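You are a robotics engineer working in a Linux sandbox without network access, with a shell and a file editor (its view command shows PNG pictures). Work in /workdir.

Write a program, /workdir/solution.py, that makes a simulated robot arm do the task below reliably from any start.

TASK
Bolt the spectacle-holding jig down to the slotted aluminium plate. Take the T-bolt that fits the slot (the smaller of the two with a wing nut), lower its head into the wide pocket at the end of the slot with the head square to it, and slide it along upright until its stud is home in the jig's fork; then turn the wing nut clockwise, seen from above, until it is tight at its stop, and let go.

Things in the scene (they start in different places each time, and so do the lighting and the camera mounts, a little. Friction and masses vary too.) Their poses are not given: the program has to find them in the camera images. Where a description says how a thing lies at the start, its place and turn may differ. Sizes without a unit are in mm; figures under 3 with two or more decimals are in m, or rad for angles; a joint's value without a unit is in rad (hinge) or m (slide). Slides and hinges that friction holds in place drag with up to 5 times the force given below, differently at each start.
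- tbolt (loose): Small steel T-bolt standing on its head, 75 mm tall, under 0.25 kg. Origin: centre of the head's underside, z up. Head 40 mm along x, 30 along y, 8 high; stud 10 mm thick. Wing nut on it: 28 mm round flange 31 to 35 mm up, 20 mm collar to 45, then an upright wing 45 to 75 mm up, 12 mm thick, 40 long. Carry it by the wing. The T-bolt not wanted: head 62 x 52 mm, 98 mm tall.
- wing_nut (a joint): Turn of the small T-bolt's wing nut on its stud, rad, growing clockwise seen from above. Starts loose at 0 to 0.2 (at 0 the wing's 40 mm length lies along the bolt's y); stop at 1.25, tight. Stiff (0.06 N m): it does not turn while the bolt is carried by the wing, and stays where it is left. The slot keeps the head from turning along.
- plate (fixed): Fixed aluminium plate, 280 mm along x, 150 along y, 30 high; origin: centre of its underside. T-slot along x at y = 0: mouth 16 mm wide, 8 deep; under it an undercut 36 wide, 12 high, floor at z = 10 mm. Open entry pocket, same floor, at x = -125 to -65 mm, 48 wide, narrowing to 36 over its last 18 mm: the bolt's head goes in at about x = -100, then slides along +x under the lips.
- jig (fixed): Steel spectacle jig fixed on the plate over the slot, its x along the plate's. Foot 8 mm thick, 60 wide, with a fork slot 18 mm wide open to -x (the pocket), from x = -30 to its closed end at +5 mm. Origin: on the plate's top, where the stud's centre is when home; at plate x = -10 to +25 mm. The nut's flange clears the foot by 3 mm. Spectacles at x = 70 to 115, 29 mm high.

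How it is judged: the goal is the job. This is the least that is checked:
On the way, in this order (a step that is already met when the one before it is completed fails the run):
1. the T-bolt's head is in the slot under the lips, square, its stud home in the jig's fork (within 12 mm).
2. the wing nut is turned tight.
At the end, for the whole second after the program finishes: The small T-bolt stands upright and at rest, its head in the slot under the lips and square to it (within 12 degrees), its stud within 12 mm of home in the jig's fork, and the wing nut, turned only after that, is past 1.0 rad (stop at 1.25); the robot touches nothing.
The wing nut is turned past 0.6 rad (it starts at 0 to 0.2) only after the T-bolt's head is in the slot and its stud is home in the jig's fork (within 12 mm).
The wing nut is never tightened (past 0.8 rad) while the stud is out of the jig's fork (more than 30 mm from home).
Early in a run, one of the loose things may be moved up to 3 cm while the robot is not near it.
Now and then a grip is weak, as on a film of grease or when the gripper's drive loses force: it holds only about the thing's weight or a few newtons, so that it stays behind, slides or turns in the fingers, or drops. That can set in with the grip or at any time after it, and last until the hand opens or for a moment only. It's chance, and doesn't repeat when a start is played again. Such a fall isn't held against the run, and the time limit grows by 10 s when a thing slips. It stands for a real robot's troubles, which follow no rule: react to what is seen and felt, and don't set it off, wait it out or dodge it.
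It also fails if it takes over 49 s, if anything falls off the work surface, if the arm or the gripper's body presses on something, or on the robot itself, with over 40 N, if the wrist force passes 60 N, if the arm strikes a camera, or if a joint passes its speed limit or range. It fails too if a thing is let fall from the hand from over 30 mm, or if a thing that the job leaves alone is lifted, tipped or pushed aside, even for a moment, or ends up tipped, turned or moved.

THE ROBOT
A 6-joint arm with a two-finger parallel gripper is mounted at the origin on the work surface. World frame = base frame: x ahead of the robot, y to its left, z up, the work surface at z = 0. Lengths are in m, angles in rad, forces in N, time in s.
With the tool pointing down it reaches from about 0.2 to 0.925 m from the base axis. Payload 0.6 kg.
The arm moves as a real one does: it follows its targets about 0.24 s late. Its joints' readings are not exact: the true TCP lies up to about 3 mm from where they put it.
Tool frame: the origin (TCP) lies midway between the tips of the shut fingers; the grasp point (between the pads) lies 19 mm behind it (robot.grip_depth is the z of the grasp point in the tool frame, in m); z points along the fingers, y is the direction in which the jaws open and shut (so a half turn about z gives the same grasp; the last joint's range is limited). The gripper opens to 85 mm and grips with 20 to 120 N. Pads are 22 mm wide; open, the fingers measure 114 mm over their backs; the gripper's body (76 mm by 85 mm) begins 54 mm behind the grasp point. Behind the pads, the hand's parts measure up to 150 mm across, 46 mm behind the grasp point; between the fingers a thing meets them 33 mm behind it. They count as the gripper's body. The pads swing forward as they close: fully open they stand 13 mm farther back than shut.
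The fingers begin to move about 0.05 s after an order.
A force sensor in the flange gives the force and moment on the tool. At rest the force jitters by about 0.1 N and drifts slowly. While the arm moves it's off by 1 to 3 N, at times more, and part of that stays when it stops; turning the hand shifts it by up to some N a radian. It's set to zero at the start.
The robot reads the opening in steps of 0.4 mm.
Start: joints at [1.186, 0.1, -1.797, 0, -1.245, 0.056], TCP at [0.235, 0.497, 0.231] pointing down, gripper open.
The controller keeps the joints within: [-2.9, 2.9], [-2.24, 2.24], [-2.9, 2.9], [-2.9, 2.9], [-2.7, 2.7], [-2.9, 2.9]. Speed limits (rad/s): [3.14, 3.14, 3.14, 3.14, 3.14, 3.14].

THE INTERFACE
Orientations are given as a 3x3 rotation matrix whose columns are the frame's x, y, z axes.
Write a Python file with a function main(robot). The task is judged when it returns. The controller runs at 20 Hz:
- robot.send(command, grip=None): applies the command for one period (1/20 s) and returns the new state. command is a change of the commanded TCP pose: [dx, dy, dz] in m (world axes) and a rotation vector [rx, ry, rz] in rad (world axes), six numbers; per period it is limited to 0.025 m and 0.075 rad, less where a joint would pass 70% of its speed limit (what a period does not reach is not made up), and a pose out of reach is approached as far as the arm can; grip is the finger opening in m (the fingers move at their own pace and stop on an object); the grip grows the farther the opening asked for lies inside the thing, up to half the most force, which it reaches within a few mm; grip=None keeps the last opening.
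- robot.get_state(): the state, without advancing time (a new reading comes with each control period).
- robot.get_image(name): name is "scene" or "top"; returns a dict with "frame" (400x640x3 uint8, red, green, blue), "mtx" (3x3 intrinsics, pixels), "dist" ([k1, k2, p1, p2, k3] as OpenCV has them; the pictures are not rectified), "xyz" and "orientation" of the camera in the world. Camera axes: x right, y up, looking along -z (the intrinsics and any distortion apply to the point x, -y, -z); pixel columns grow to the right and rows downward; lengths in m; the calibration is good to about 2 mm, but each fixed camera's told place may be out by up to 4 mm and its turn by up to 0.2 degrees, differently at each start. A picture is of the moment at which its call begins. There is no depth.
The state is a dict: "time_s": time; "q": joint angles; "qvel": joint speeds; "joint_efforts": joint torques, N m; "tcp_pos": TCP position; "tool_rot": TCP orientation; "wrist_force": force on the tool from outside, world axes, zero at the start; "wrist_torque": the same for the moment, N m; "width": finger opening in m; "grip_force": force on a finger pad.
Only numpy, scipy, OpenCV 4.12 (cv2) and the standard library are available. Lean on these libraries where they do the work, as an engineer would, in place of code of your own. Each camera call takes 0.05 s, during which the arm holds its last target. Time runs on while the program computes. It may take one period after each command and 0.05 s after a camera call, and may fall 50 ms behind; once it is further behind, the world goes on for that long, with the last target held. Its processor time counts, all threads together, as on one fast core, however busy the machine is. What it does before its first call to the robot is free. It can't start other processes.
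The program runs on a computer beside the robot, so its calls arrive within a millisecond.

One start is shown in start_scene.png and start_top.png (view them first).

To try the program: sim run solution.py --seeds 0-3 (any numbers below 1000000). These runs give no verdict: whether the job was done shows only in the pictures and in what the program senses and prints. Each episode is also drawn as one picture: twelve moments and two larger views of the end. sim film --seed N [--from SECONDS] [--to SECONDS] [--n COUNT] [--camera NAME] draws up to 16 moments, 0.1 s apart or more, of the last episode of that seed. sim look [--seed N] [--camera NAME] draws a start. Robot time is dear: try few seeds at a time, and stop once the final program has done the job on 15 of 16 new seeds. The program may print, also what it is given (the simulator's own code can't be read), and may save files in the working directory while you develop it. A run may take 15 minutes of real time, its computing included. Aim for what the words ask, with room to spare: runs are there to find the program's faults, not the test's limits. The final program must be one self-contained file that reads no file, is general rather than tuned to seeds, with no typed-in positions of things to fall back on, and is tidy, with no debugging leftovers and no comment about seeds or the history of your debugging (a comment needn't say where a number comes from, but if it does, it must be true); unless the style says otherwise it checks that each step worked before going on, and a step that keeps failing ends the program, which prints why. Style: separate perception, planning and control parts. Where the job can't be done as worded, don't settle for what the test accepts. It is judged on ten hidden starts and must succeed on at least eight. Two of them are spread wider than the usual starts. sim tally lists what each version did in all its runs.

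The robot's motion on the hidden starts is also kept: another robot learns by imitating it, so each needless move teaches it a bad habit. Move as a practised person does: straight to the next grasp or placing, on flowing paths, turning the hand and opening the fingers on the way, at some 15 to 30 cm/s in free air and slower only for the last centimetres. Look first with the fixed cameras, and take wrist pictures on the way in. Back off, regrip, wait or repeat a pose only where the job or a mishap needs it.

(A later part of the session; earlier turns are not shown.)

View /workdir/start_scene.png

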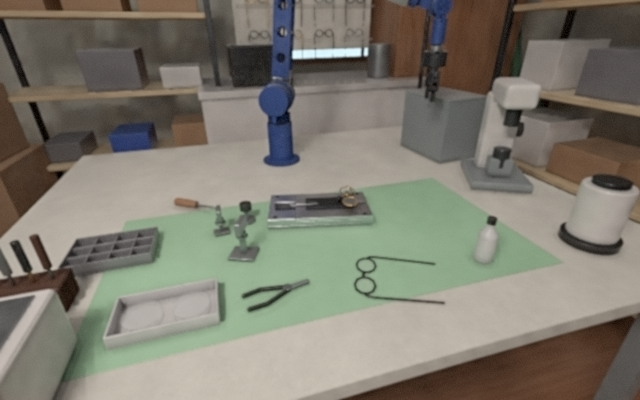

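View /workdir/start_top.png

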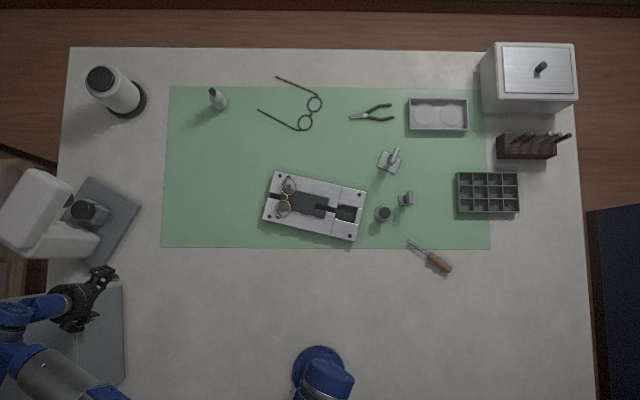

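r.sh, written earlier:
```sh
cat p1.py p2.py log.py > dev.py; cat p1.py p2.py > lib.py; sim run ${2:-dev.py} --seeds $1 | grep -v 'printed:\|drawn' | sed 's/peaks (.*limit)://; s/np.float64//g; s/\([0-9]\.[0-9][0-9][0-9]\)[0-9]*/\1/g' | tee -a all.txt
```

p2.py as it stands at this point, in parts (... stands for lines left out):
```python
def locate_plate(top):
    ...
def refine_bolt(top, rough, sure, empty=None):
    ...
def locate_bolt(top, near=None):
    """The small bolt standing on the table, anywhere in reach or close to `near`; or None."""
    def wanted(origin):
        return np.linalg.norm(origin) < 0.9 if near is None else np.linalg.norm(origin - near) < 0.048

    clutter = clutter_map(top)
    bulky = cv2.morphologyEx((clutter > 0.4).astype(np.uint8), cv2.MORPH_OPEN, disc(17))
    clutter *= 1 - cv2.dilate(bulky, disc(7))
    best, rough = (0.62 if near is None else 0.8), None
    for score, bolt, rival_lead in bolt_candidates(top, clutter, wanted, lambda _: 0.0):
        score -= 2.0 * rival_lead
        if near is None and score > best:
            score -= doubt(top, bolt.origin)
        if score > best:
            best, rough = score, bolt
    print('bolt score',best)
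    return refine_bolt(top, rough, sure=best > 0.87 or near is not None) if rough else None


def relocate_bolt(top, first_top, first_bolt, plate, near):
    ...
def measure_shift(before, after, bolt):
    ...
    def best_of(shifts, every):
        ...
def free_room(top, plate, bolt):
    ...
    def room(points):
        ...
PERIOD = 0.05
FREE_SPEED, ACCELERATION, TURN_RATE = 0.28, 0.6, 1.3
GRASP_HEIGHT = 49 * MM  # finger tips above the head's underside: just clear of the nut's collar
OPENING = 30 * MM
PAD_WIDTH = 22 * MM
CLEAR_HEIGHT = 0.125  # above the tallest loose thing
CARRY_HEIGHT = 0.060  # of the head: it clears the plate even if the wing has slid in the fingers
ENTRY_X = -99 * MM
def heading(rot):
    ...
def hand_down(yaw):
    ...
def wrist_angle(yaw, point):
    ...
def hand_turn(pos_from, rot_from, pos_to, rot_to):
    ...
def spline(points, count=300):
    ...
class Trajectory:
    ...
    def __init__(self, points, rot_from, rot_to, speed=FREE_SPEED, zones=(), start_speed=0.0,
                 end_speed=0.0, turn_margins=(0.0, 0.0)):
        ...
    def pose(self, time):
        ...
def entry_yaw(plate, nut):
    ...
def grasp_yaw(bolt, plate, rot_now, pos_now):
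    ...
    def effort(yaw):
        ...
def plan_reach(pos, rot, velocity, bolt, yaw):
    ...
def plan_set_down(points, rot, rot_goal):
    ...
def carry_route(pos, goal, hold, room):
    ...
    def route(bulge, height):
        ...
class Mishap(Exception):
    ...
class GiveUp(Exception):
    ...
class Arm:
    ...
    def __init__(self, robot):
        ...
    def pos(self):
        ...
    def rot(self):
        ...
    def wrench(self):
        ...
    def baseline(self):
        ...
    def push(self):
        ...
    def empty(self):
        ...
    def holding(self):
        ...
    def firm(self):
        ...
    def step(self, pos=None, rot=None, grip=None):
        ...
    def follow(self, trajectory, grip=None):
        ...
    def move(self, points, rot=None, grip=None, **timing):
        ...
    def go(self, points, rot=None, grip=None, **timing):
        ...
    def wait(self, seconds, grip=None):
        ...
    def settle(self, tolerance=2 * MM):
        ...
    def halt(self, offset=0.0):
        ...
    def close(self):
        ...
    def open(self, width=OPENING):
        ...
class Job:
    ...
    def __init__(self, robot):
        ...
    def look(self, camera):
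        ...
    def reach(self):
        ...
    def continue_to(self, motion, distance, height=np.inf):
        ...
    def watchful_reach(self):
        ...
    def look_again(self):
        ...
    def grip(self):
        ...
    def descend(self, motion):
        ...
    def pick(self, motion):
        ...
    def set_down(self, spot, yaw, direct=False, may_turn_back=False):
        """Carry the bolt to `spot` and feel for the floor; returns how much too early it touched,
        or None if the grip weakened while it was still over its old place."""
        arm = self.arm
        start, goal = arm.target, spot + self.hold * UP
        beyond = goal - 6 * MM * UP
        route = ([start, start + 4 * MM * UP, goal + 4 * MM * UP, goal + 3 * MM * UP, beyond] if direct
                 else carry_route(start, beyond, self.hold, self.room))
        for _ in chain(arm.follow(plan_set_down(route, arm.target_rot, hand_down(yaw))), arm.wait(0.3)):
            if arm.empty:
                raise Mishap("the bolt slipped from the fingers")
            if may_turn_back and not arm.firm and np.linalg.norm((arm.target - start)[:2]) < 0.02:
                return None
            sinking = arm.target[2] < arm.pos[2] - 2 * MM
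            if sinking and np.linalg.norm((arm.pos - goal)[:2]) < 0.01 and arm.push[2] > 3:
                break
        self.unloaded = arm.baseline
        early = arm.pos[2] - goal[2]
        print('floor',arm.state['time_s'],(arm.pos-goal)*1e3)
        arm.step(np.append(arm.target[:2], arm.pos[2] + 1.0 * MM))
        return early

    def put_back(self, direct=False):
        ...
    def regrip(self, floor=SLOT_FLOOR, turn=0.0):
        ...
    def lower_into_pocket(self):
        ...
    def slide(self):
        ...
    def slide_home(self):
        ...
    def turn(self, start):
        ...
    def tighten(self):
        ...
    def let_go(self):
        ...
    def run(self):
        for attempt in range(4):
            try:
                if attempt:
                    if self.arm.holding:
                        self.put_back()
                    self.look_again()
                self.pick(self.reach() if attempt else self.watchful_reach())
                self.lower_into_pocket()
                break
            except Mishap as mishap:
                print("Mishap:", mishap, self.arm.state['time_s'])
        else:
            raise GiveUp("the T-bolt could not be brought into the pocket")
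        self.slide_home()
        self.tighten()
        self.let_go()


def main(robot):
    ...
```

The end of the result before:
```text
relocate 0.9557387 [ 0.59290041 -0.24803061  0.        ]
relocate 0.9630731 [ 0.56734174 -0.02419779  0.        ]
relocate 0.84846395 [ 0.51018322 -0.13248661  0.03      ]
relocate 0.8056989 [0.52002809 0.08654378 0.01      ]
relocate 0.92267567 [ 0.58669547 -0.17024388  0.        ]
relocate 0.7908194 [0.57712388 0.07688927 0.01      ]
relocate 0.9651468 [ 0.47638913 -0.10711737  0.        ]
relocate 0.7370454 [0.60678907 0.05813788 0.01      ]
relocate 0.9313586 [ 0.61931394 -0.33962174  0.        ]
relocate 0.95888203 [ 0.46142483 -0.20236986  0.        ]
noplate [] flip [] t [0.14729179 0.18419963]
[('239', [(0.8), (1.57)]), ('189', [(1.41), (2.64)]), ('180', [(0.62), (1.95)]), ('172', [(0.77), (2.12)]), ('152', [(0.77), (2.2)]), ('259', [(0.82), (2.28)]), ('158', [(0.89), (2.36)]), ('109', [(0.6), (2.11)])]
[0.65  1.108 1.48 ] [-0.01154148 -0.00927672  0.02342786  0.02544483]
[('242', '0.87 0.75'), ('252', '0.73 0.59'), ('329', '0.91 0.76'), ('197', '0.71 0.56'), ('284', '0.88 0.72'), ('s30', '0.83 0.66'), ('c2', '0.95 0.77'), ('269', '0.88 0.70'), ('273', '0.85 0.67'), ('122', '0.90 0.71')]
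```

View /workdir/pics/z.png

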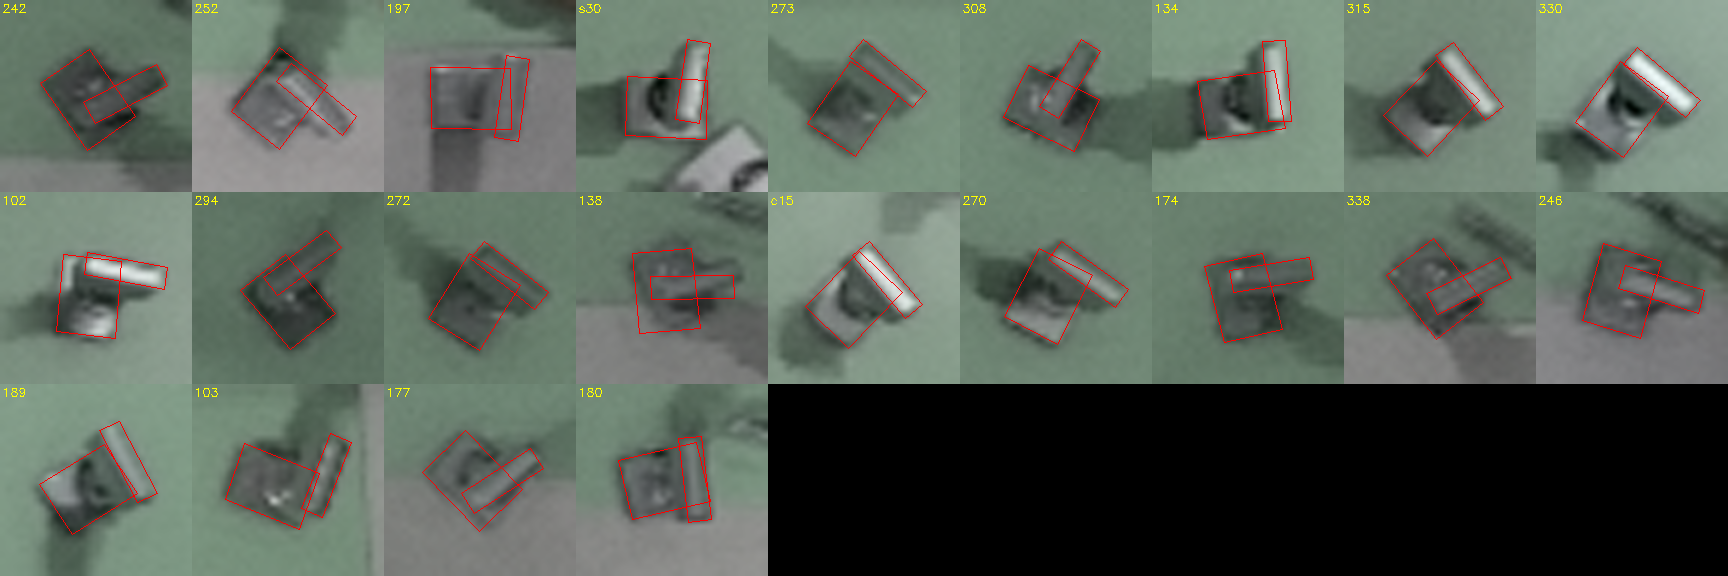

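```bash
cd /workdir; python3 - <<'E'
s=open('p2.py').read()
def rep(a,b):
    global s
    assert a in s,a
    s=s.replace(a,b)
rep("(0.62 if near is None else 0.8)","(0.62 if near is None else 0.87)");rep("sure=best > 0.87 or near is not None","sure=best > 0.87")
rep('''        arm.step(np.append(arm.target[:2], arm.pos[2] + 1.0 * MM))
        return early''','''        arm.step(np.append(arm.target[:2], arm.pos[2] + 1.0 * MM))
        if arm.empty:
            raise Mishap("the bolt slipped from the fingers")
        return early''')
open('p2.py','w').write(s)
E
cat > build.py <<'E'
import re
s=open('p1.py').read()+open('p2.py').read()
s=re.sub(r"\n +print\((?:'|\[).*","",s).replace(", mishap, self.arm.state['time_s'])",", mishap)")
open('solution.py','w').write(s)
E
python3 build.py; cat solution.py
```

```bash
cd /workdir; for k in 30 197 252 138 103 174 189; do echo $k; done | tr '\n' ',' >/dev/null; (bash r.sh 30,103,138,174,197,252,308,330 || true) | grep -v 'change\|check\|detours\|plate fits'; sim tally | tail -2
```

```text
"""Bolt the spectacle jig down: put the small T-bolt into the slot, slide it home, tighten its nut."""
from collections import deque
from dataclasses import dataclass, replace
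from functools import cached_property
from itertools import chain, repeat

import cv2
import numpy as np
from numpy.lib.stride_tricks import sliding_window_view
from scipy.interpolate import BSpline
from scipy.optimize import least_squares
from scipy.spatial.transform import Rotation

cv2.setNumThreads(1)

# ---------------------------------------------------------------- geometry (m, rad)

MM = 1e-3
UP = np.array([0.0, 0.0, 1.0])
BOLT_HEIGHT = 75 * MM
WING_THICKNESS = 12 * MM
NUT_LOOSE, NUT_STOP = (0.0, 0.2), 1.25
PLATE_HALF = np.array([140, 75]) * MM
PLATE_TOP, SLOT_FLOOR, FOOT_TOP = 30 * MM, 10 * MM, 38 * MM
POCKET_BACK, POCKET_FRONT = -125 * MM, -65 * MM
HOME_RANGE = (-10 * MM, 25 * MM)
FORK_LENGTH = 30 * MM
BASE_RADIUS = 75 * MM  # of the robot's foot, measured in the top pictures


def rot_z(angle):
    cos, sin = np.cos(angle), np.sin(angle)
    return np.array([[cos, -sin, 0.0], [sin, cos, 0.0], [0.0, 0.0, 1.0]])


def wrap(angle, period=2 * np.pi):
    return (angle + period / 2) % period - period / 2


@dataclass
class Plate:
    origin: np.ndarray
    yaw: float
    home: float  # plate x of the stud when it is home in the fork

    @property
    def axes(self):
        return rot_z(self.yaw)

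    def to_world(self, points):
        return np.asarray(points) @ self.axes.T + self.origin

    def to_local(self, points):
        return (np.asarray(points) - self.origin) @ self.axes

    def slab(self, height):
        """Corners of a box on the plate's footprint."""
        return self.to_world([[x * PLATE_HALF[0], y * PLATE_HALF[1], z]
                              for x in (-1, 1) for y in (-1, 1) for z in (0, height)])

    def support(self, point):
        """Height of what a bolt stands on at `point`: the pocket's floor, the plate or the table."""
        x, y, _ = self.to_local(point)
        if POCKET_BACK + 15 * MM < x < POCKET_FRONT - 10 * MM and abs(y) < 13 * MM:
            return SLOT_FLOOR
        return PLATE_TOP if np.all(np.abs([x, y]) < PLATE_HALF + 5 * MM) else 0.0


@dataclass
class Bolt:
    origin: np.ndarray
    axes: np.ndarray
    nut: float

    @property
    def wing_axes(self):
        return self.axes @ rot_z(-self.nut)


# ---------------------------------------------------------------- perception

class View:
    """One picture with its camera model."""

    def __init__(self, image, correction=0.0):
        self.mtx, self.dist = np.asarray(image["mtx"]), np.asarray(image["dist"])
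        self.pos = np.asarray(image["xyz"]) + correction
        self.axes = np.asarray(image["orientation"]) * [1, -1, -1]
        self.frame = frame = image["frame"].astype(np.float32)
        self.luma = cv2.cvtColor(frame, cv2.COLOR_RGB2GRAY)
        self.green = cv2.transform(frame, np.array([[-0.5, 1.0, -0.5]]))
        self.tint = cv2.absdiff(frame[..., 0], frame[..., 2])

    @cached_property
    def greenness(self):
        return cv2.GaussianBlur(self.green, (0, 0), 0.7) / (cv2.GaussianBlur(self.luma, (0, 0), 1.2) + 3)

    @cached_property
    def edges(self):
        """0 where the picture is smooth, 1 at an edge."""
        step = cv2.morphologyEx(np.log(self.luma + 20), cv2.MORPH_GRADIENT, disc(3))
        return np.clip((step - 0.06) / 0.08, 0, 1)

    @cached_property
    def mat(self):
        """Mask of the green mat, with all that stands on it."""
        green = cv2.morphologyEx((self.greenness > 0.085).astype(np.uint8), cv2.MORPH_OPEN, np.ones((5, 5)))
        pieces, _ = cv2.findContours(green, cv2.RETR_EXTERNAL, cv2.CHAIN_APPROX_SIMPLE)
        hull = cv2.convexHull(np.vstack([piece for piece in pieces if cv2.contourArea(piece) > 800]))
        return cv2.fillConvexPoly(np.zeros_like(green), hull, 1)

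    def project(self, points):
        """Pixels of world points; the lenses distort radially only."""
        local = (np.asarray(points) - self.pos) @ self.axes
        ray = local[..., :2] / local[..., 2:]
        r2 = (ray * ray).sum(-1, keepdims=True)
        k1, k2, _, _, k3 = self.dist
        return ray * (1 + r2 * (k1 + r2 * (k2 + r2 * k3))) * self.mtx.diagonal()[:2] + self.mtx[:2, 2]

    def rays(self, pixels):
        rays = cv2.undistortPoints(np.array(pixels, float)[:, None], self.mtx, self.dist)[:, 0]
        return np.c_[rays, np.ones(len(rays))] @ self.axes.T

    def at_height(self, pixel, z):
        ray = self.rays([pixel])[0]
        return self.pos + ray * (z - self.pos[2]) / ray[2]

    def sample(self, grid):
        """Brightness at a 2-D array of world points."""
        return cv2.remap(self.luma, self.project(grid).astype(np.float32), None,
                         cv2.INTER_LINEAR, borderMode=cv2.BORDER_REPLICATE)


def best_match(image, patterns, masks):
    """Best normalised correlation of any of the patterns, each within its mask (or all within one):
    the score, the pattern's index and its top-left (row, column). Does the work of
    cv2.matchTemplate for a whole stack of small patterns, in a fraction of its time."""
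    views = sliding_window_view(image - image.mean(), patterns[0].shape)
    windows = views.reshape(-1, patterns[0].size)
    kernels = np.float32(patterns).reshape(len(patterns), -1)
    masks = np.float32(masks).reshape(-1, patterns[0].size)
    areas = masks.sum(1)
    kernels = masks * (kernels - ((kernels * masks).sum(1) / areas)[:, None])
    kernels /= np.linalg.norm(kernels, axis=1, keepdims=True)
    spread = (windows * windows) @ masks.T - (windows @ masks.T) ** 2 / areas
    scores = windows @ kernels.T / np.sqrt(np.maximum(spread, 0.1))
    place, index = np.unravel_index(scores.argmax(), scores.shape)
    return scores.max(), index, np.array(np.unravel_index(place, views.shape[:2]))


def edge_offset(view, centre, normal, reach):
    """How far along the level `normal` from `centre` the picture steps from dark to bright."""
    across = np.arange(-reach, reach, 0.5 * MM)
    along = np.linspace(-4 * MM, 4 * MM, 7)
    tangent = np.array([-normal[1], normal[0], 0.0])
    profile = view.sample(centre + across[:, None, None] * normal + along[:, None] * tangent).mean(1)
    slope = np.convolve(np.gradient(profile), np.hanning(7), "same")
    weight = np.clip(slope - 0.6 * slope.max(), 0, None) * (abs(across - across[slope.argmax()]) < 4 * MM)
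    return weight @ across / (weight.sum() + 1e-9)


def top_camera_correction(top):
    """Shift of the top camera that puts the rim of the robot's foot round the origin."""
    turns = np.radians(np.arange(-55, 105, 6))
    normals = np.c_[np.cos(turns), np.sin(turns), np.zeros_like(turns)]
    rim = np.array([(BASE_RADIUS + edge_offset(top, BASE_RADIUS * n, n, 18 * MM)) * n[:2] for n in normals])
    fit = least_squares(lambda c: np.hypot(*(rim / MM - c).T) - BASE_RADIUS / MM, np.zeros(2),
                        loss="soft_l1", f_scale=0.5)
    return -np.append(fit.x, 0) * MM if np.median(abs(fit.fun)) < 1.0 else np.zeros(3)


def search_plate(top, yaws):
    """Score and rough pose of the plate among `yaws`: match its dark pocket, slot and jig on the bright metal."""
    cell, half, centre = 10 * MM, 12, -35 * MM
    xs, ys = np.arange(0.1, 1.0, cell), np.arange(-0.55, 0.55, cell)
    grid = np.stack(np.broadcast_arrays(xs[:, None], ys, PLATE_TOP), -1)
    plan = cv2.GaussianBlur(np.log(top.sample(grid) + 20), (0, 0), 0.7)
    offsets = np.moveaxis(np.mgrid[-half:half + 1, -half:half + 1], 0, -1) * cell / MM
    patterns, masks = [], []
    for yaw in yaws:
        x, y = np.moveaxis(offsets @ rot_z(yaw)[:2, :2], -1, 0)
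        x, y = x + centre / MM, abs(y)
        dark = (y < 8) & (x > -125) | (y < 24) & (abs(x + 95) < 30) | (y < 30) & (x > -22)
        patterns.append(cv2.GaussianBlur(1 - dark.astype(np.float32), (0, 0), 0.7))
        jig_may_cover = (abs(x + 22) < 20) & (abs(y - 20) < 13)
        masks.append((x > -138) & (x < 68) & (y < 65) & ~jig_may_cover)
    score, index, (row, col) = best_match(plan, patterns, masks)
    origin = np.array([xs[row + half], ys[col + half], 0.0]) - centre * rot_z(yaws[index])[:, 0]
    return score, Plate(origin, yaws[index], np.mean(HOME_RANGE))


def fit_plate(view, plate, reach):
    """Misfit and refined pose of plate and jig, from the edges of pocket, slot and jig."""
    ex, ey = np.eye(3)[:2]
    edges = []  # centre, normal towards the bright side, whether it moves with the jig
    for side in (-1, 1):
        edges += [([x * MM, side * 24 * MM, PLATE_TOP], side * ey, 0) for x in (-115, -103, -91)]
        edges += [([-55 * MM, side * 8 * MM, PLATE_TOP], side * ey, 0)]
        edges += [([plate.home + x * MM, side * 30 * MM, FOOT_TOP - 2 * MM], side * ey, 1)
                  for x in (-15, 0, 15, 30, 45)]
        edges += [([POCKET_BACK, side * 9 * MM, PLATE_TOP], -ex, 0),
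                  ([POCKET_FRONT, side * 16 * MM, PLATE_TOP], ex, 0),
                  ([plate.home - FORK_LENGTH, side * 20 * MM, FOOT_TOP - 2 * MM], -ex, 1)]
    rows, offsets = [], []
    for centre, normal, on_jig in edges:
        rows.append([*normal[:2], (centre[0] * normal[1] - centre[1] * normal[0]) / 0.1, on_jig * normal[0]])
        span = reach * (2.2 if on_jig and normal[0] else 1)
        offsets.append(edge_offset(view, plate.to_world(centre), plate.axes @ normal, span) / MM)
    rows = np.array(rows)
    fit = least_squares(lambda p: rows @ p - offsets, np.zeros(4), lambda p: rows.copy(), loss="soft_l1")
    dx, dy, turn, shift = fit.x * MM
    refined = Plate(plate.to_world([dx, dy, 0]), plate.yaw + turn / 0.1, plate.home + shift)
    return np.mean(abs(fit.fun)) * MM, refined


def box(length, width, *heights):
    return np.array([[x * length / 2, y * width / 2, z]
                     for z in heights for x in (-1, 1) for y in (-1, 1)]) * MM


def cylinder(diameter, *heights):
    turns = np.linspace(0, 2 * np.pi, 10, endpoint=False)
    return np.array([[diameter / 2 * np.cos(t), diameter / 2 * np.sin(t), z]
                     for z in heights for t in turns]) * MM


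# Convex parts of the bolt from the top down: the first two turn with the nut.
BOLT_PARTS = [box(11, 39, 75), box(12, 40, 45, 75), cylinder(20, 35, 45), cylinder(28, 31, 35),
              cylinder(10, 8, 31), box(40, 30, 8), box(40, 30, 0, 8)]
BOLT_GREYNESS = [255, 200, 225, 235, 225, 255, 225]  # upright faces mirror the green mat
WING_POINTS, BODY_POINTS = np.vstack(BOLT_PARTS[:2]), np.vstack(BOLT_PARTS[2:])
PART_ENDS = np.cumsum([len(part) for part in BOLT_PARTS])[:-1]
# Rough shapes of the look-alikes: the bolt with a round foot and knob, and the large T-bolt.
KNOB_PARTS = [cylinder(46, 0, 6), cylinder(30, 45, 60)]
LARGE_PARTS = [box(62, 52, 0, 8), box(12, 52, 65, 98)]


def bolt_outlines(view, bolt):
    points = np.vstack([WING_POINTS @ bolt.wing_axes.T, BODY_POINTS @ bolt.axes.T])
    return np.split(view.project(points + bolt.origin), PART_ENDS)


def silhouette(outlines, corner, size, shades=None):
    """Soft picture of convex outlines, the first on top, in a window of the image."""
    image = np.zeros((2 * size, 2 * size), np.uint8)
    for outline, shade in list(zip(outlines, shades or repeat(255)))[::-1]:
        points = ((outline - corner + 0.25) * 32).astype(np.int32)
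        cv2.fillConvexPoly(image, cv2.convexHull(points), shade, shift=4)
    return cv2.GaussianBlur(cv2.resize(image, (size, size)) / np.float32(255), (5, 5), 1.0)


def disc(diameter):
    return cv2.getStructuringElement(cv2.MORPH_ELLIPSE, (diameter, diameter))


def clutter_map(top):
    """Per pixel, how surely a grey thing stands there (0 to 1). On the green mat its lack of
    colour tells; on the grey table next to the mat, its dense edges do."""
    small = np.clip(top.greenness[::4, ::4] * 1000, 0, 255).astype(np.uint8)
    bare = cv2.morphologyEx(cv2.medianBlur(small, 5), cv2.MORPH_CLOSE, np.ones((11, 11)))
    bare = np.maximum(cv2.resize(bare, top.luma.shape[::-1]) / np.float32(1000), 0.1)
    colourless = np.clip((1 - top.greenness / bare) / 0.65, 0, 1)
    dense = cv2.morphologyEx(top.edges, cv2.MORPH_CLOSE, disc(3))
    dense = cv2.blur(cv2.erode(cv2.morphologyEx(dense, cv2.MORPH_OPEN, disc(7)), disc(3)), (3, 3))
    near_mat = cv2.dilate(top.mat, np.ones((55, 55)))
    grey = np.clip(2 - cv2.blur(top.tint, (3, 3)) / 12, 0, 1)
    return np.where(cv2.erode(top.mat, np.ones((5, 5))), colourless, dense * near_mat) * grey


def doubt(top, origin):
    """How much speaks against a T-bolt at `origin`: a dark round cap (knob, bottle), a smooth
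    inside, or busy surroundings that make it part of something larger."""
    caps = []
    for radius, height, play in ((3.7, 0.10, 7), (5.5, 0.055, 5), (6.0, 0.055, 5)):
        half = int(radius + 3)
        centre = np.round(top.project(origin + height * UP))
        patch = cv2.getRectSubPix(top.luma, (2 * (half + play) + 1,) * 2, tuple(centre))
        distance = np.hypot(*np.mgrid[-half:half + 1, -half:half + 1])
        cap = np.clip(distance - radius + 0.5, 0, 1)
        caps.append(best_match(np.log(patch + 10), [cap], distance < radius + 2.5)[0])
    edges = cv2.getRectSubPix(top.edges, (49, 49), tuple(top.project(origin + 0.03 * UP)))
    distance = np.hypot(*np.mgrid[-24:25, -24:25])
    return (1.5 * max(0.0, max(caps) - 0.74) + 0.5 * max(0.0, 0.65 - edges[distance < 4.5].mean())
            + max(0.0, edges[distance > 13].mean() - 0.27))


def paint_over(image, points, value):
    """Fill the convex outline of `points`, and two pixels round it."""
    hull = cv2.convexHull(np.round(points).astype(np.int32))
    return cv2.polylines(cv2.fillConvexPoly(image, hull, value), [hull], True, value, 5)


def lighting_removed(after, before):
    """Log image `after` with its broad differences in shading from `before` taken out."""
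    difference = np.clip(128 + 200 * (after - before).mean(2), 0, 255).astype(np.uint8)
    return after - (cv2.medianBlur(difference, 31)[..., None] - np.float32(127.5)) / 200


def log_image(frame):
    return cv2.GaussianBlur(np.log(frame + np.float32(15)), (3, 3), 0.6)


def unlike(difference):
    """0 for equal log colours, near 1 for clearly different ones."""
    square = np.einsum("...k,...k", difference, difference)
    return square / (square + 0.03)


def match_outlines(patch, shapes, corner, size, shades=None):
    """Best match of the silhouettes, each with only a thin ring round it so that neighbours stay out."""
    patterns = [silhouette(outlines, corner, size, shades) for outlines in shapes]
    return best_match(patch, patterns, [cv2.dilate(pattern, disc(7)) > 0.4 for pattern in patterns])


def bolt_candidates(top, clutter, wanted, support):
    """For each blob of `clutter` at a `wanted` place, the best match of a standing bolt's outline:
    its score, its rough pose and by how much a look-alike's outline matches better."""
    coarse = cv2.pyrDown(clutter)
    blobs = cv2.GaussianBlur(coarse, (0, 0), 1.9) - cv2.GaussianBlur(coarse, (0, 0), 4.5)
< truncated lines 320-631 >
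...second, down, goal + 0.035 * UP, goal]

    needed = min(0.045, room(pos[None])[0] - 3 * MM)
    detours = [bulge for bulge in sorted(np.arange(-4, 5) * 0.02, key=abs)
               if abs(bulge) <= 0.4 * np.linalg.norm(level)
               and room(spline(route(bulge, CARRY_HEIGHT), 60)).min() > max(needed, 0.035)]
    return route(detours[0], CARRY_HEIGHT) if detours else route(0.0, CLEAR_HEIGHT)


# ---------------------------------------------------------------- control

class Mishap(Exception):
    """A step went wrong in a way that another try may mend."""


class GiveUp(Exception):
    """The job cannot go on."""


class Arm:
    """Sends absolute targets to the robot and keeps what it senses."""

    def __init__(self, robot):
        self.robot = robot
        self.state = robot.get_state()
        self.target, self.target_rot = self.pos.copy(), self.rot.copy()
        self.velocity = np.zeros(3)
        self.wrenches = deque([np.zeros(6)] * 10, maxlen=10)

    @property
    def pos(self):
        return np.asarray(self.state["tcp_pos"])

    @property
    def rot(self):
        return np.asarray(self.state["tool_rot"])

    @property
    def wrench(self):
        return self.wrenches[-1]

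    @property
    def baseline(self):
        """The wrench of a moment ago: the sensor's drift is slow, a contact is sudden."""
        return np.median(list(self.wrenches)[:6], axis=0)

    @property
    def push(self):
        return (self.wrench - self.baseline)[:3]

    @property
    def empty(self):
        return self.state["width"] < 0.5 * WING_THICKNESS

    @property
    def holding(self):
        return not self.empty and self.state["width"] < OPENING - 8 * MM

    @property
    def firm(self):
        return abs(self.state["width"] - WING_THICKNESS) < 3.5 * MM and self.state["grip_force"] > 25

    def step(self, pos=None, rot=None, grip=None):
        move = np.zeros(3) if pos is None else pos - self.target
        turn = np.zeros(3) if rot is None else Rotation.from_matrix(rot @ self.target_rot.T).as_rotvec()
        move = move * min(1.0, 0.024 / (np.linalg.norm(move) + 1e-9))
        turn = turn * min(1.0, 0.074 / (np.linalg.norm(turn) + 1e-9))
        self.state = self.robot.send(np.concatenate([move, turn]), grip)
        self.target = self.target + move
        self.target_rot = Rotation.from_rotvec(turn).as_matrix() @ self.target_rot
        self.velocity = move / PERIOD
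        self.wrenches.append(np.concatenate([self.state["wrist_force"], self.state["wrist_torque"]]))

    def follow(self, trajectory, grip=None):
        """Run a trajectory, yielding after each period; time lost to a picture is made up gently."""
        time, late = 0.0, 0.0
        while time < trajectory.duration:
            extra = min(late, 0.4 * PERIOD)
            time, before = time + PERIOD + extra, self.state["time_s"]
            self.step(*trajectory.pose(time), grip)
            late = min(late - extra + self.state["time_s"] - before - PERIOD, 2 * PERIOD)
            if self.rot[:, 2] @ self.target_rot[:, 2] < np.cos(0.1 + 0.4 * np.linalg.norm(trajectory.turn[:2])):
                raise GiveUp("the arm cannot follow its path")
            yield
            if np.linalg.norm(self.push) > 15 and self.push @ self.velocity < 0:
                self.halt(-2 * MM * self.velocity / np.linalg.norm(self.velocity))
                raise Mishap("the hand ran into something")

    def move(self, points, rot=None, grip=None, **timing):
        rot = self.target_rot if rot is None else rot
        return self.follow(Trajectory([self.target, *points], self.target_rot, rot, **timing), grip)

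    def go(self, points, rot=None, grip=None, **timing):
        for _ in self.move(points, rot, grip, **timing):
            pass

    def wait(self, seconds, grip=None):
        for _ in range(round(seconds / PERIOD)):
            self.step(grip=grip)
            yield

    def settle(self, tolerance=2 * MM):
        for _ in self.wait(0.6):
            if np.linalg.norm(self.pos - self.target) < tolerance:
                break

    def halt(self, offset=0.0):
        """Take the target back to where the hand is, and let any pressing die away."""
        goal = self.pos + offset
        self.step(goal)
        while np.linalg.norm(goal - self.target) > 0.1 * MM:
            self.step(goal)
        for _ in range(self.wrenches.maxlen):
            self.step()

    def close(self):
        for _ in self.wait(0.7, grip=0.0):
            if self.empty or self.state["grip_force"] > 45:
                break
        self.step()

    def open(self, width=OPENING):
        for _ in self.wait(0.6, grip=width):
            if self.state["width"] > width - 6 * MM:
                break


class Job:
    """The steps of the job, each with its check and its remedy."""

    def __init__(self, robot):
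        self.robot, self.arm = robot, Arm(robot)
        image = robot.get_image("top")
        self.correction = top_camera_correction(View(image))
        self.first_top = top = View(image, self.correction)
        self.scene = self.look("scene")
        self.plate, self.bolt = locate_plate(top), locate_bolt(top)
        if self.plate is None or self.bolt is None:
            raise GiveUp("the plate or the small T-bolt is not in the top picture")
        self.first_bolt = self.bolt
        self.room = free_room(top, self.plate, self.bolt)
        self.hold = GRASP_HEIGHT  # finger tips above the held bolt's underside
        self.unloaded = np.zeros(6)  # the sensor's reading with the bolt hanging free over the slot

    def look(self, camera):
        return View(self.robot.get_image(camera), self.correction if camera == "top" else 0.0)

    def reach(self):
        arm = self.arm
        yaw = grasp_yaw(self.bolt, self.plate, arm.target_rot, arm.target)
        return arm.follow(plan_reach(arm.target, arm.target_rot, arm.velocity, self.bolt, yaw), OPENING)

    def continue_to(self, motion, distance, height=np.inf):
        """Go on until the hand is within `distance` of the bolt's axis and below `height`."""
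        for _ in motion:
            offset = self.arm.pos - self.bolt.origin
            if np.linalg.norm(offset[:2]) < distance and offset[2] < height:
                break

    def watchful_reach(self):
        """Start the reach and follow the bolt if it is moved: from above while the arm leaves it
        in view, then from the side. Returns the rest of the motion."""
        arm, motion = self.arm, self.reach()
        self.continue_to(motion, 0.19)
        seen = locate_bolt(self.look("top"), self.bolt.origin)
        if seen is not None and np.linalg.norm(seen.origin - self.bolt.origin) > 4 * MM:
            self.bolt = replace(seen, nut=(seen.nut + self.bolt.nut) / 2)
            return self.reach()
        for distance, height in ((0.06, np.inf), (0.02, BOLT_HEIGHT + 0.032)):
            self.continue_to(motion, distance, height)
            shift = measure_shift(self.scene, self.look("scene"), self.bolt)
            if shift is None or shift.any():
                if arm.target[2] < CLEAR_HEIGHT - 0.02:
                    arm.step(np.append(arm.target[:2], CLEAR_HEIGHT - 0.02))
                    arm.velocity = np.zeros(3)
                if shift is None:
                    raise Mishap("the bolt has been moved out of sight")
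                self.bolt = replace(self.bolt, origin=self.bolt.origin + shift)
                return self.reach()
        return motion

    def look_again(self):
        """Swing the open hand aside until the top camera has a clear view, and find the bolt."""
        arm = self.arm
        last_seen = arm.pos
        arm.open()
        above = np.append(arm.target[:2], max(arm.target[2] + 0.01, CLEAR_HEIGHT + 0.025))
        aside = rot_z(0.21 / np.linalg.norm(above[:2])) @ np.append(last_seen[:2], above[2])
        arm.go([arm.target + 0.6 * (above - arm.target), above, aside])
        arm.settle(0.015)
        seen = relocate_bolt(self.look("top"), self.first_top, self.first_bolt, self.plate, last_seen)
        if seen is None:
            raise GiveUp("the small T-bolt has fallen over or is out of sight")
        self.bolt = replace(seen, nut=self.bolt.nut, axes=seen.wing_axes @ rot_z(self.bolt.nut))

    def grip(self):
        """Close on the wing; a weak grip is let go and taken again."""
        for _ in range(3):
            self.arm.close()
            if self.arm.firm:
                return
            if self.arm.empty:
                break
            self.arm.open()
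        raise Mishap("no firm grip on the wing")

    def descend(self, motion):
        """Finish a move that brings the open fingers down round the wing."""
        for _ in motion:
            if self.arm.push[2] > 6:
                self.arm.halt(3 * MM * UP)
                raise Mishap("the fingers met something above the wing")
        self.arm.settle(3 * MM)

    def pick(self, motion):
        self.descend(motion)
        self.grip()
        self.hold = self.arm.pos[2] - self.bolt.origin[2]

    def set_down(self, spot, yaw, direct=False, may_turn_back=False):
        """Carry the bolt to `spot` and feel for the floor; returns how much too early it touched,
        or None if the grip weakened while it was still over its old place."""
        arm = self.arm
        start, goal = arm.target, spot + self.hold * UP
        beyond = goal - 6 * MM * UP
        route = ([start, start + 4 * MM * UP, goal + 4 * MM * UP, goal + 3 * MM * UP, beyond] if direct
                 else carry_route(start, beyond, self.hold, self.room))
        for _ in chain(arm.follow(plan_set_down(route, arm.target_rot, hand_down(yaw))), arm.wait(0.3)):
            if arm.empty:
                raise Mishap("the bolt slipped from the fingers")
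            if may_turn_back and not arm.firm and np.linalg.norm((arm.target - start)[:2]) < 0.02:
                return None
            sinking = arm.target[2] < arm.pos[2] - 2 * MM
            if sinking and np.linalg.norm((arm.pos - goal)[:2]) < 0.01 and arm.push[2] > 3:
                break
        self.unloaded = arm.baseline
        early = arm.pos[2] - goal[2]
        arm.step(np.append(arm.target[:2], arm.pos[2] + 1.0 * MM))
        if arm.empty:
            raise Mishap("the bolt slipped from the fingers")
        return early

    def put_back(self, direct=False):
        self.set_down(self.bolt.origin, heading(self.arm.target_rot), direct)

    def regrip(self, floor=SLOT_FLOOR, turn=0.0):
        """Let the bolt stand on the floor at the given height and take its wing afresh."""
        arm = self.arm
        arm.open(max(OPENING, arm.state["width"] + 15 * MM))
        goal = np.append(arm.target[:2], floor + GRASP_HEIGHT)
        self.descend(arm.move([goal], rot_z(turn) @ arm.target_rot, speed=0.06))
        self.grip()
        self.hold = arm.pos[2] - floor

    def lower_into_pocket(self):
        spot, yaw = self.plate.to_world([ENTRY_X, 0, SLOT_FLOOR]), entry_yaw(self.plate, self.bolt.nut)
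        in_pocket = self.plate.support(self.bolt.origin) == SLOT_FLOOR
        early = self.set_down(spot, yaw, direct=in_pocket, may_turn_back=not in_pocket)
        if early is None:
            self.put_back(direct=True)
            self.regrip(floor=self.bolt.origin[2])
            early = self.set_down(spot, yaw)
        if abs(early - (PLATE_TOP - SLOT_FLOOR)) < 2.5 * MM:
            self.arm.halt(2 * MM * UP)
            raise Mishap("the head met the pocket's rim")
        if abs(early) > 3 * MM or not self.arm.firm:
            self.regrip()

    def slide(self):
        """Push along the slot, giving way to the walls; returns whether the stud came home."""
        arm, plate = self.arm, self.plate
        forward = plate.axes[:, 0]
        start = arm.target
        end = start + forward * (plate.home + 15 * MM - plate.to_local(start)[0])
        path = Trajectory([start, end], arm.target_rot, arm.target_rot, speed=0.07, zones=[(0.018, 0.02)],
                          end_speed=0.02)
        give = np.zeros(3)
        for time in np.arange(PERIOD, path.duration + 0.4, PERIOD):
            arm.step(path.pose(time)[0] + give)
            force = (arm.wrench - self.unloaded)[:3]
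            across = force - forward * (force @ forward)
            if time > 0.3:
                give += 0.08 * MM * (across - np.clip(across, -1.5, 1.5))
            short = plate.home - plate.to_local(arm.pos)[0]
            blocked = -force @ forward > (4 if short < 6 * MM else 10)
            if blocked or not arm.firm:
                break
        arm.step(arm.target - forward * ((arm.target - arm.pos) @ forward + 1.5 * MM))
        return blocked and short < 4 * MM and arm.firm

    def slide_home(self):
        for _ in range(4):
            if self.slide():
                return
            self.regrip()
        raise GiveUp("the stud does not slide home")

    def turn(self, start):
        """Turn clockwise until the nut stops or the grip fails; returns whether the nut is tight."""
        arm = self.arm
        rate, expected = 0.0, NUT_STOP - self.bolt.nut
        while True:
            lead = wrap(start - heading(arm.target_rot))
            rate = min(rate + 0.2, np.clip(0.35 + 3.0 * (expected + 0.15 - lead), 0.35, 1.1))
            arm.step(rot=rot_z(-rate * PERIOD) @ arm.target_rot)
            torque = (arm.wrench - self.unloaded)[5]
            turned = wrap(start - heading(arm.rot))
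            stopped = torque > (0.5 if turned > expected else 1.0)
            if stopped or not arm.firm or turned > expected + 0.5:
                break
        tight = stopped and arm.firm and turned > expected
        arm.step(rot=arm.rot)
        arm.step(rot=arm.rot)
        return tight

    def tighten(self):
        arm = self.arm
        start = heading(arm.rot)
        for _ in range(3):
            if self.turn(start):
                return
            wing_lag = np.arctan(max(0.0, arm.state["width"] - WING_THICKNESS) / PAD_WIDTH)
            self.regrip(turn=wing_lag)
        raise GiveUp("the wing nut does not come tight")

    def let_go(self):
        self.arm.open()
        self.arm.go([self.arm.target + 0.06 * UP], speed=0.2)
        self.arm.settle(5 * MM)

    def run(self):
        for attempt in range(4):
            try:
                if attempt:
                    if self.arm.holding:
                        self.put_back()
                    self.look_again()
                self.pick(self.reach() if attempt else self.watchful_reach())
                self.lower_into_pocket()
                break
            except Mishap as mishap:
                print("Mishap:", mishap)
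        else:
            raise GiveUp("the T-bolt could not be brought into the pocket")
        self.slide_home()
        self.tighten()
        self.let_go()


def main(robot):
    try:
        Job(robot).run()
    except (GiveUp, Mishap) as reason:
        print("Stopped:", reason)
```

```text
seed 30: ran (14.23 s, 0.18 s of it while the program computed)
   {'wrist_N': 14.35, 'joint_speed': 0.33}
    bolt score 0.831
    bolt score 0.87
    credit 0.43 [18. 12.  0.]
    floor 7.733 [0.646 0.500 0.260]
    home 9.983 -2.015 [0. 0. 0.] [ 0.541 -4.845  0.050] True
    tight 11.833 0.202 0.609 0.010 True
    LOG data/run224671267.pkl
seed 103: ran (16.05 s, 0.3 s of it while the program computed)
   {'wrist_N': 11.78, 'joint_speed': 0.33}
    bolt score 0.816
    bolt score 0.87
    credit 0.37 [-12.7 -11.3   0. ]
    floor 9.45 [0.434 0.548  0.251]
    home 11.75 -2.404 [0. 0. 0.] [ 1.087 -5.591 -1.195 ] True
    tight 13.65 0.193 0.604 0.010 True
    LOG data/run224663851.pkl
seed 138: ran (14.98 s, 0.18 s of it while the program computed)
   {'wrist_N': 10.28, 'joint_speed': 0.33}
    bolt score 0.856
    bolt score 0.929
    top saw [-17.656   10.817   0.        ]
    floor 8.383 [ 0.632  0.688 -0.618]
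    home 10.733 -3.269 [-0.029  0.          0.        ] [ 0.486  -5.215 -0.314] True
    tight 12.583 0.203 0.555 0.010 True
    LOG data/run224668378.pkl
seed 174: ran (1.76 s, 0.31 s of it while the program computed)
   {'wrist_N': 0.02, 'joint_speed': 0.0}
    bolt score 0.868
    Stopped: the plate or the small T-bolt is not in the top picture
    LOG data/run224631846.pkl
seed 197: ran (15.21 s, 0.26 s of it while the program computed)
   {'wrist_N': 8.47, 'joint_speed': 0.33}
    bolt score 0.731
    bolt score 0.924
    top saw [15.433 13.582  0.        ]
    floor 8.858 [ 0.510  0.575 -0.480]
    home 10.958 -3.709 [-0.548  0.          0.        ] [-1.249 -5.480 -0.515] True
    tight 12.808 0.215 0.726 0.010 True
    LOG data/run224683613.pkl
seed 252: ran (15.12 s, 0.07 s of it while the program computed)
   {'wrist_N': 14.07, 'joint_speed': 0.33}
    bolt score 0.731
    bolt score 0.881
    top saw [-25.658   3.487   0.        ]
    floor 8.775 [ 0.617  0.534 -0.278]
    home 10.925 -3.583 [0. 0. 0.] [-0.093  -4.705 -0.733] True
    tight 12.725 0.182 0.701 0.011 True
    LOG data/run224716122.pkl
seed 308: ran (14.05 s, 0.15 s of it while the program computed)
   {'wrist_N': 11.44, 'joint_speed': 0.33}
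    bolt score 0.867
    bolt score 0.907
    top saw [ -7.336 -17.465   0.        ]
    floor 7.7 [0.326 0.588 0.173]
    home 9.8 -5.551 [0. 0. 0.] [ 0.679   -4.797  0.172] True
    tight 11.65 0.198 0.581 0.010 True
    LOG data/run224712411.pkl
seed 330: ran (15.8 s, 0.25 s of it while the program computed)
   {'wrist_N': 9.7, 'joint_speed': 0.33}
    bolt score 0.784
    bolt score 0.87
    credit 0.44 [-2.3 24.   0. ]
    floor 9.15 [0.552 0.611 0.090]
    home 11.5 -2.741 [0. 0. 0.] [-0.412 -4.600  0.356] True
    tight 13.4 0.205 0.746 0.010 True
    LOG data/run224728531.pkl
8 run
version 22, dev.py: 8 runs, on seeds 30,103,138,174,197,252,308,330; peak wrist force 14 N, highest fall 0 mm, largest shift of a thing to be left alone 0 mm
The program as it stands hasn't run.
```

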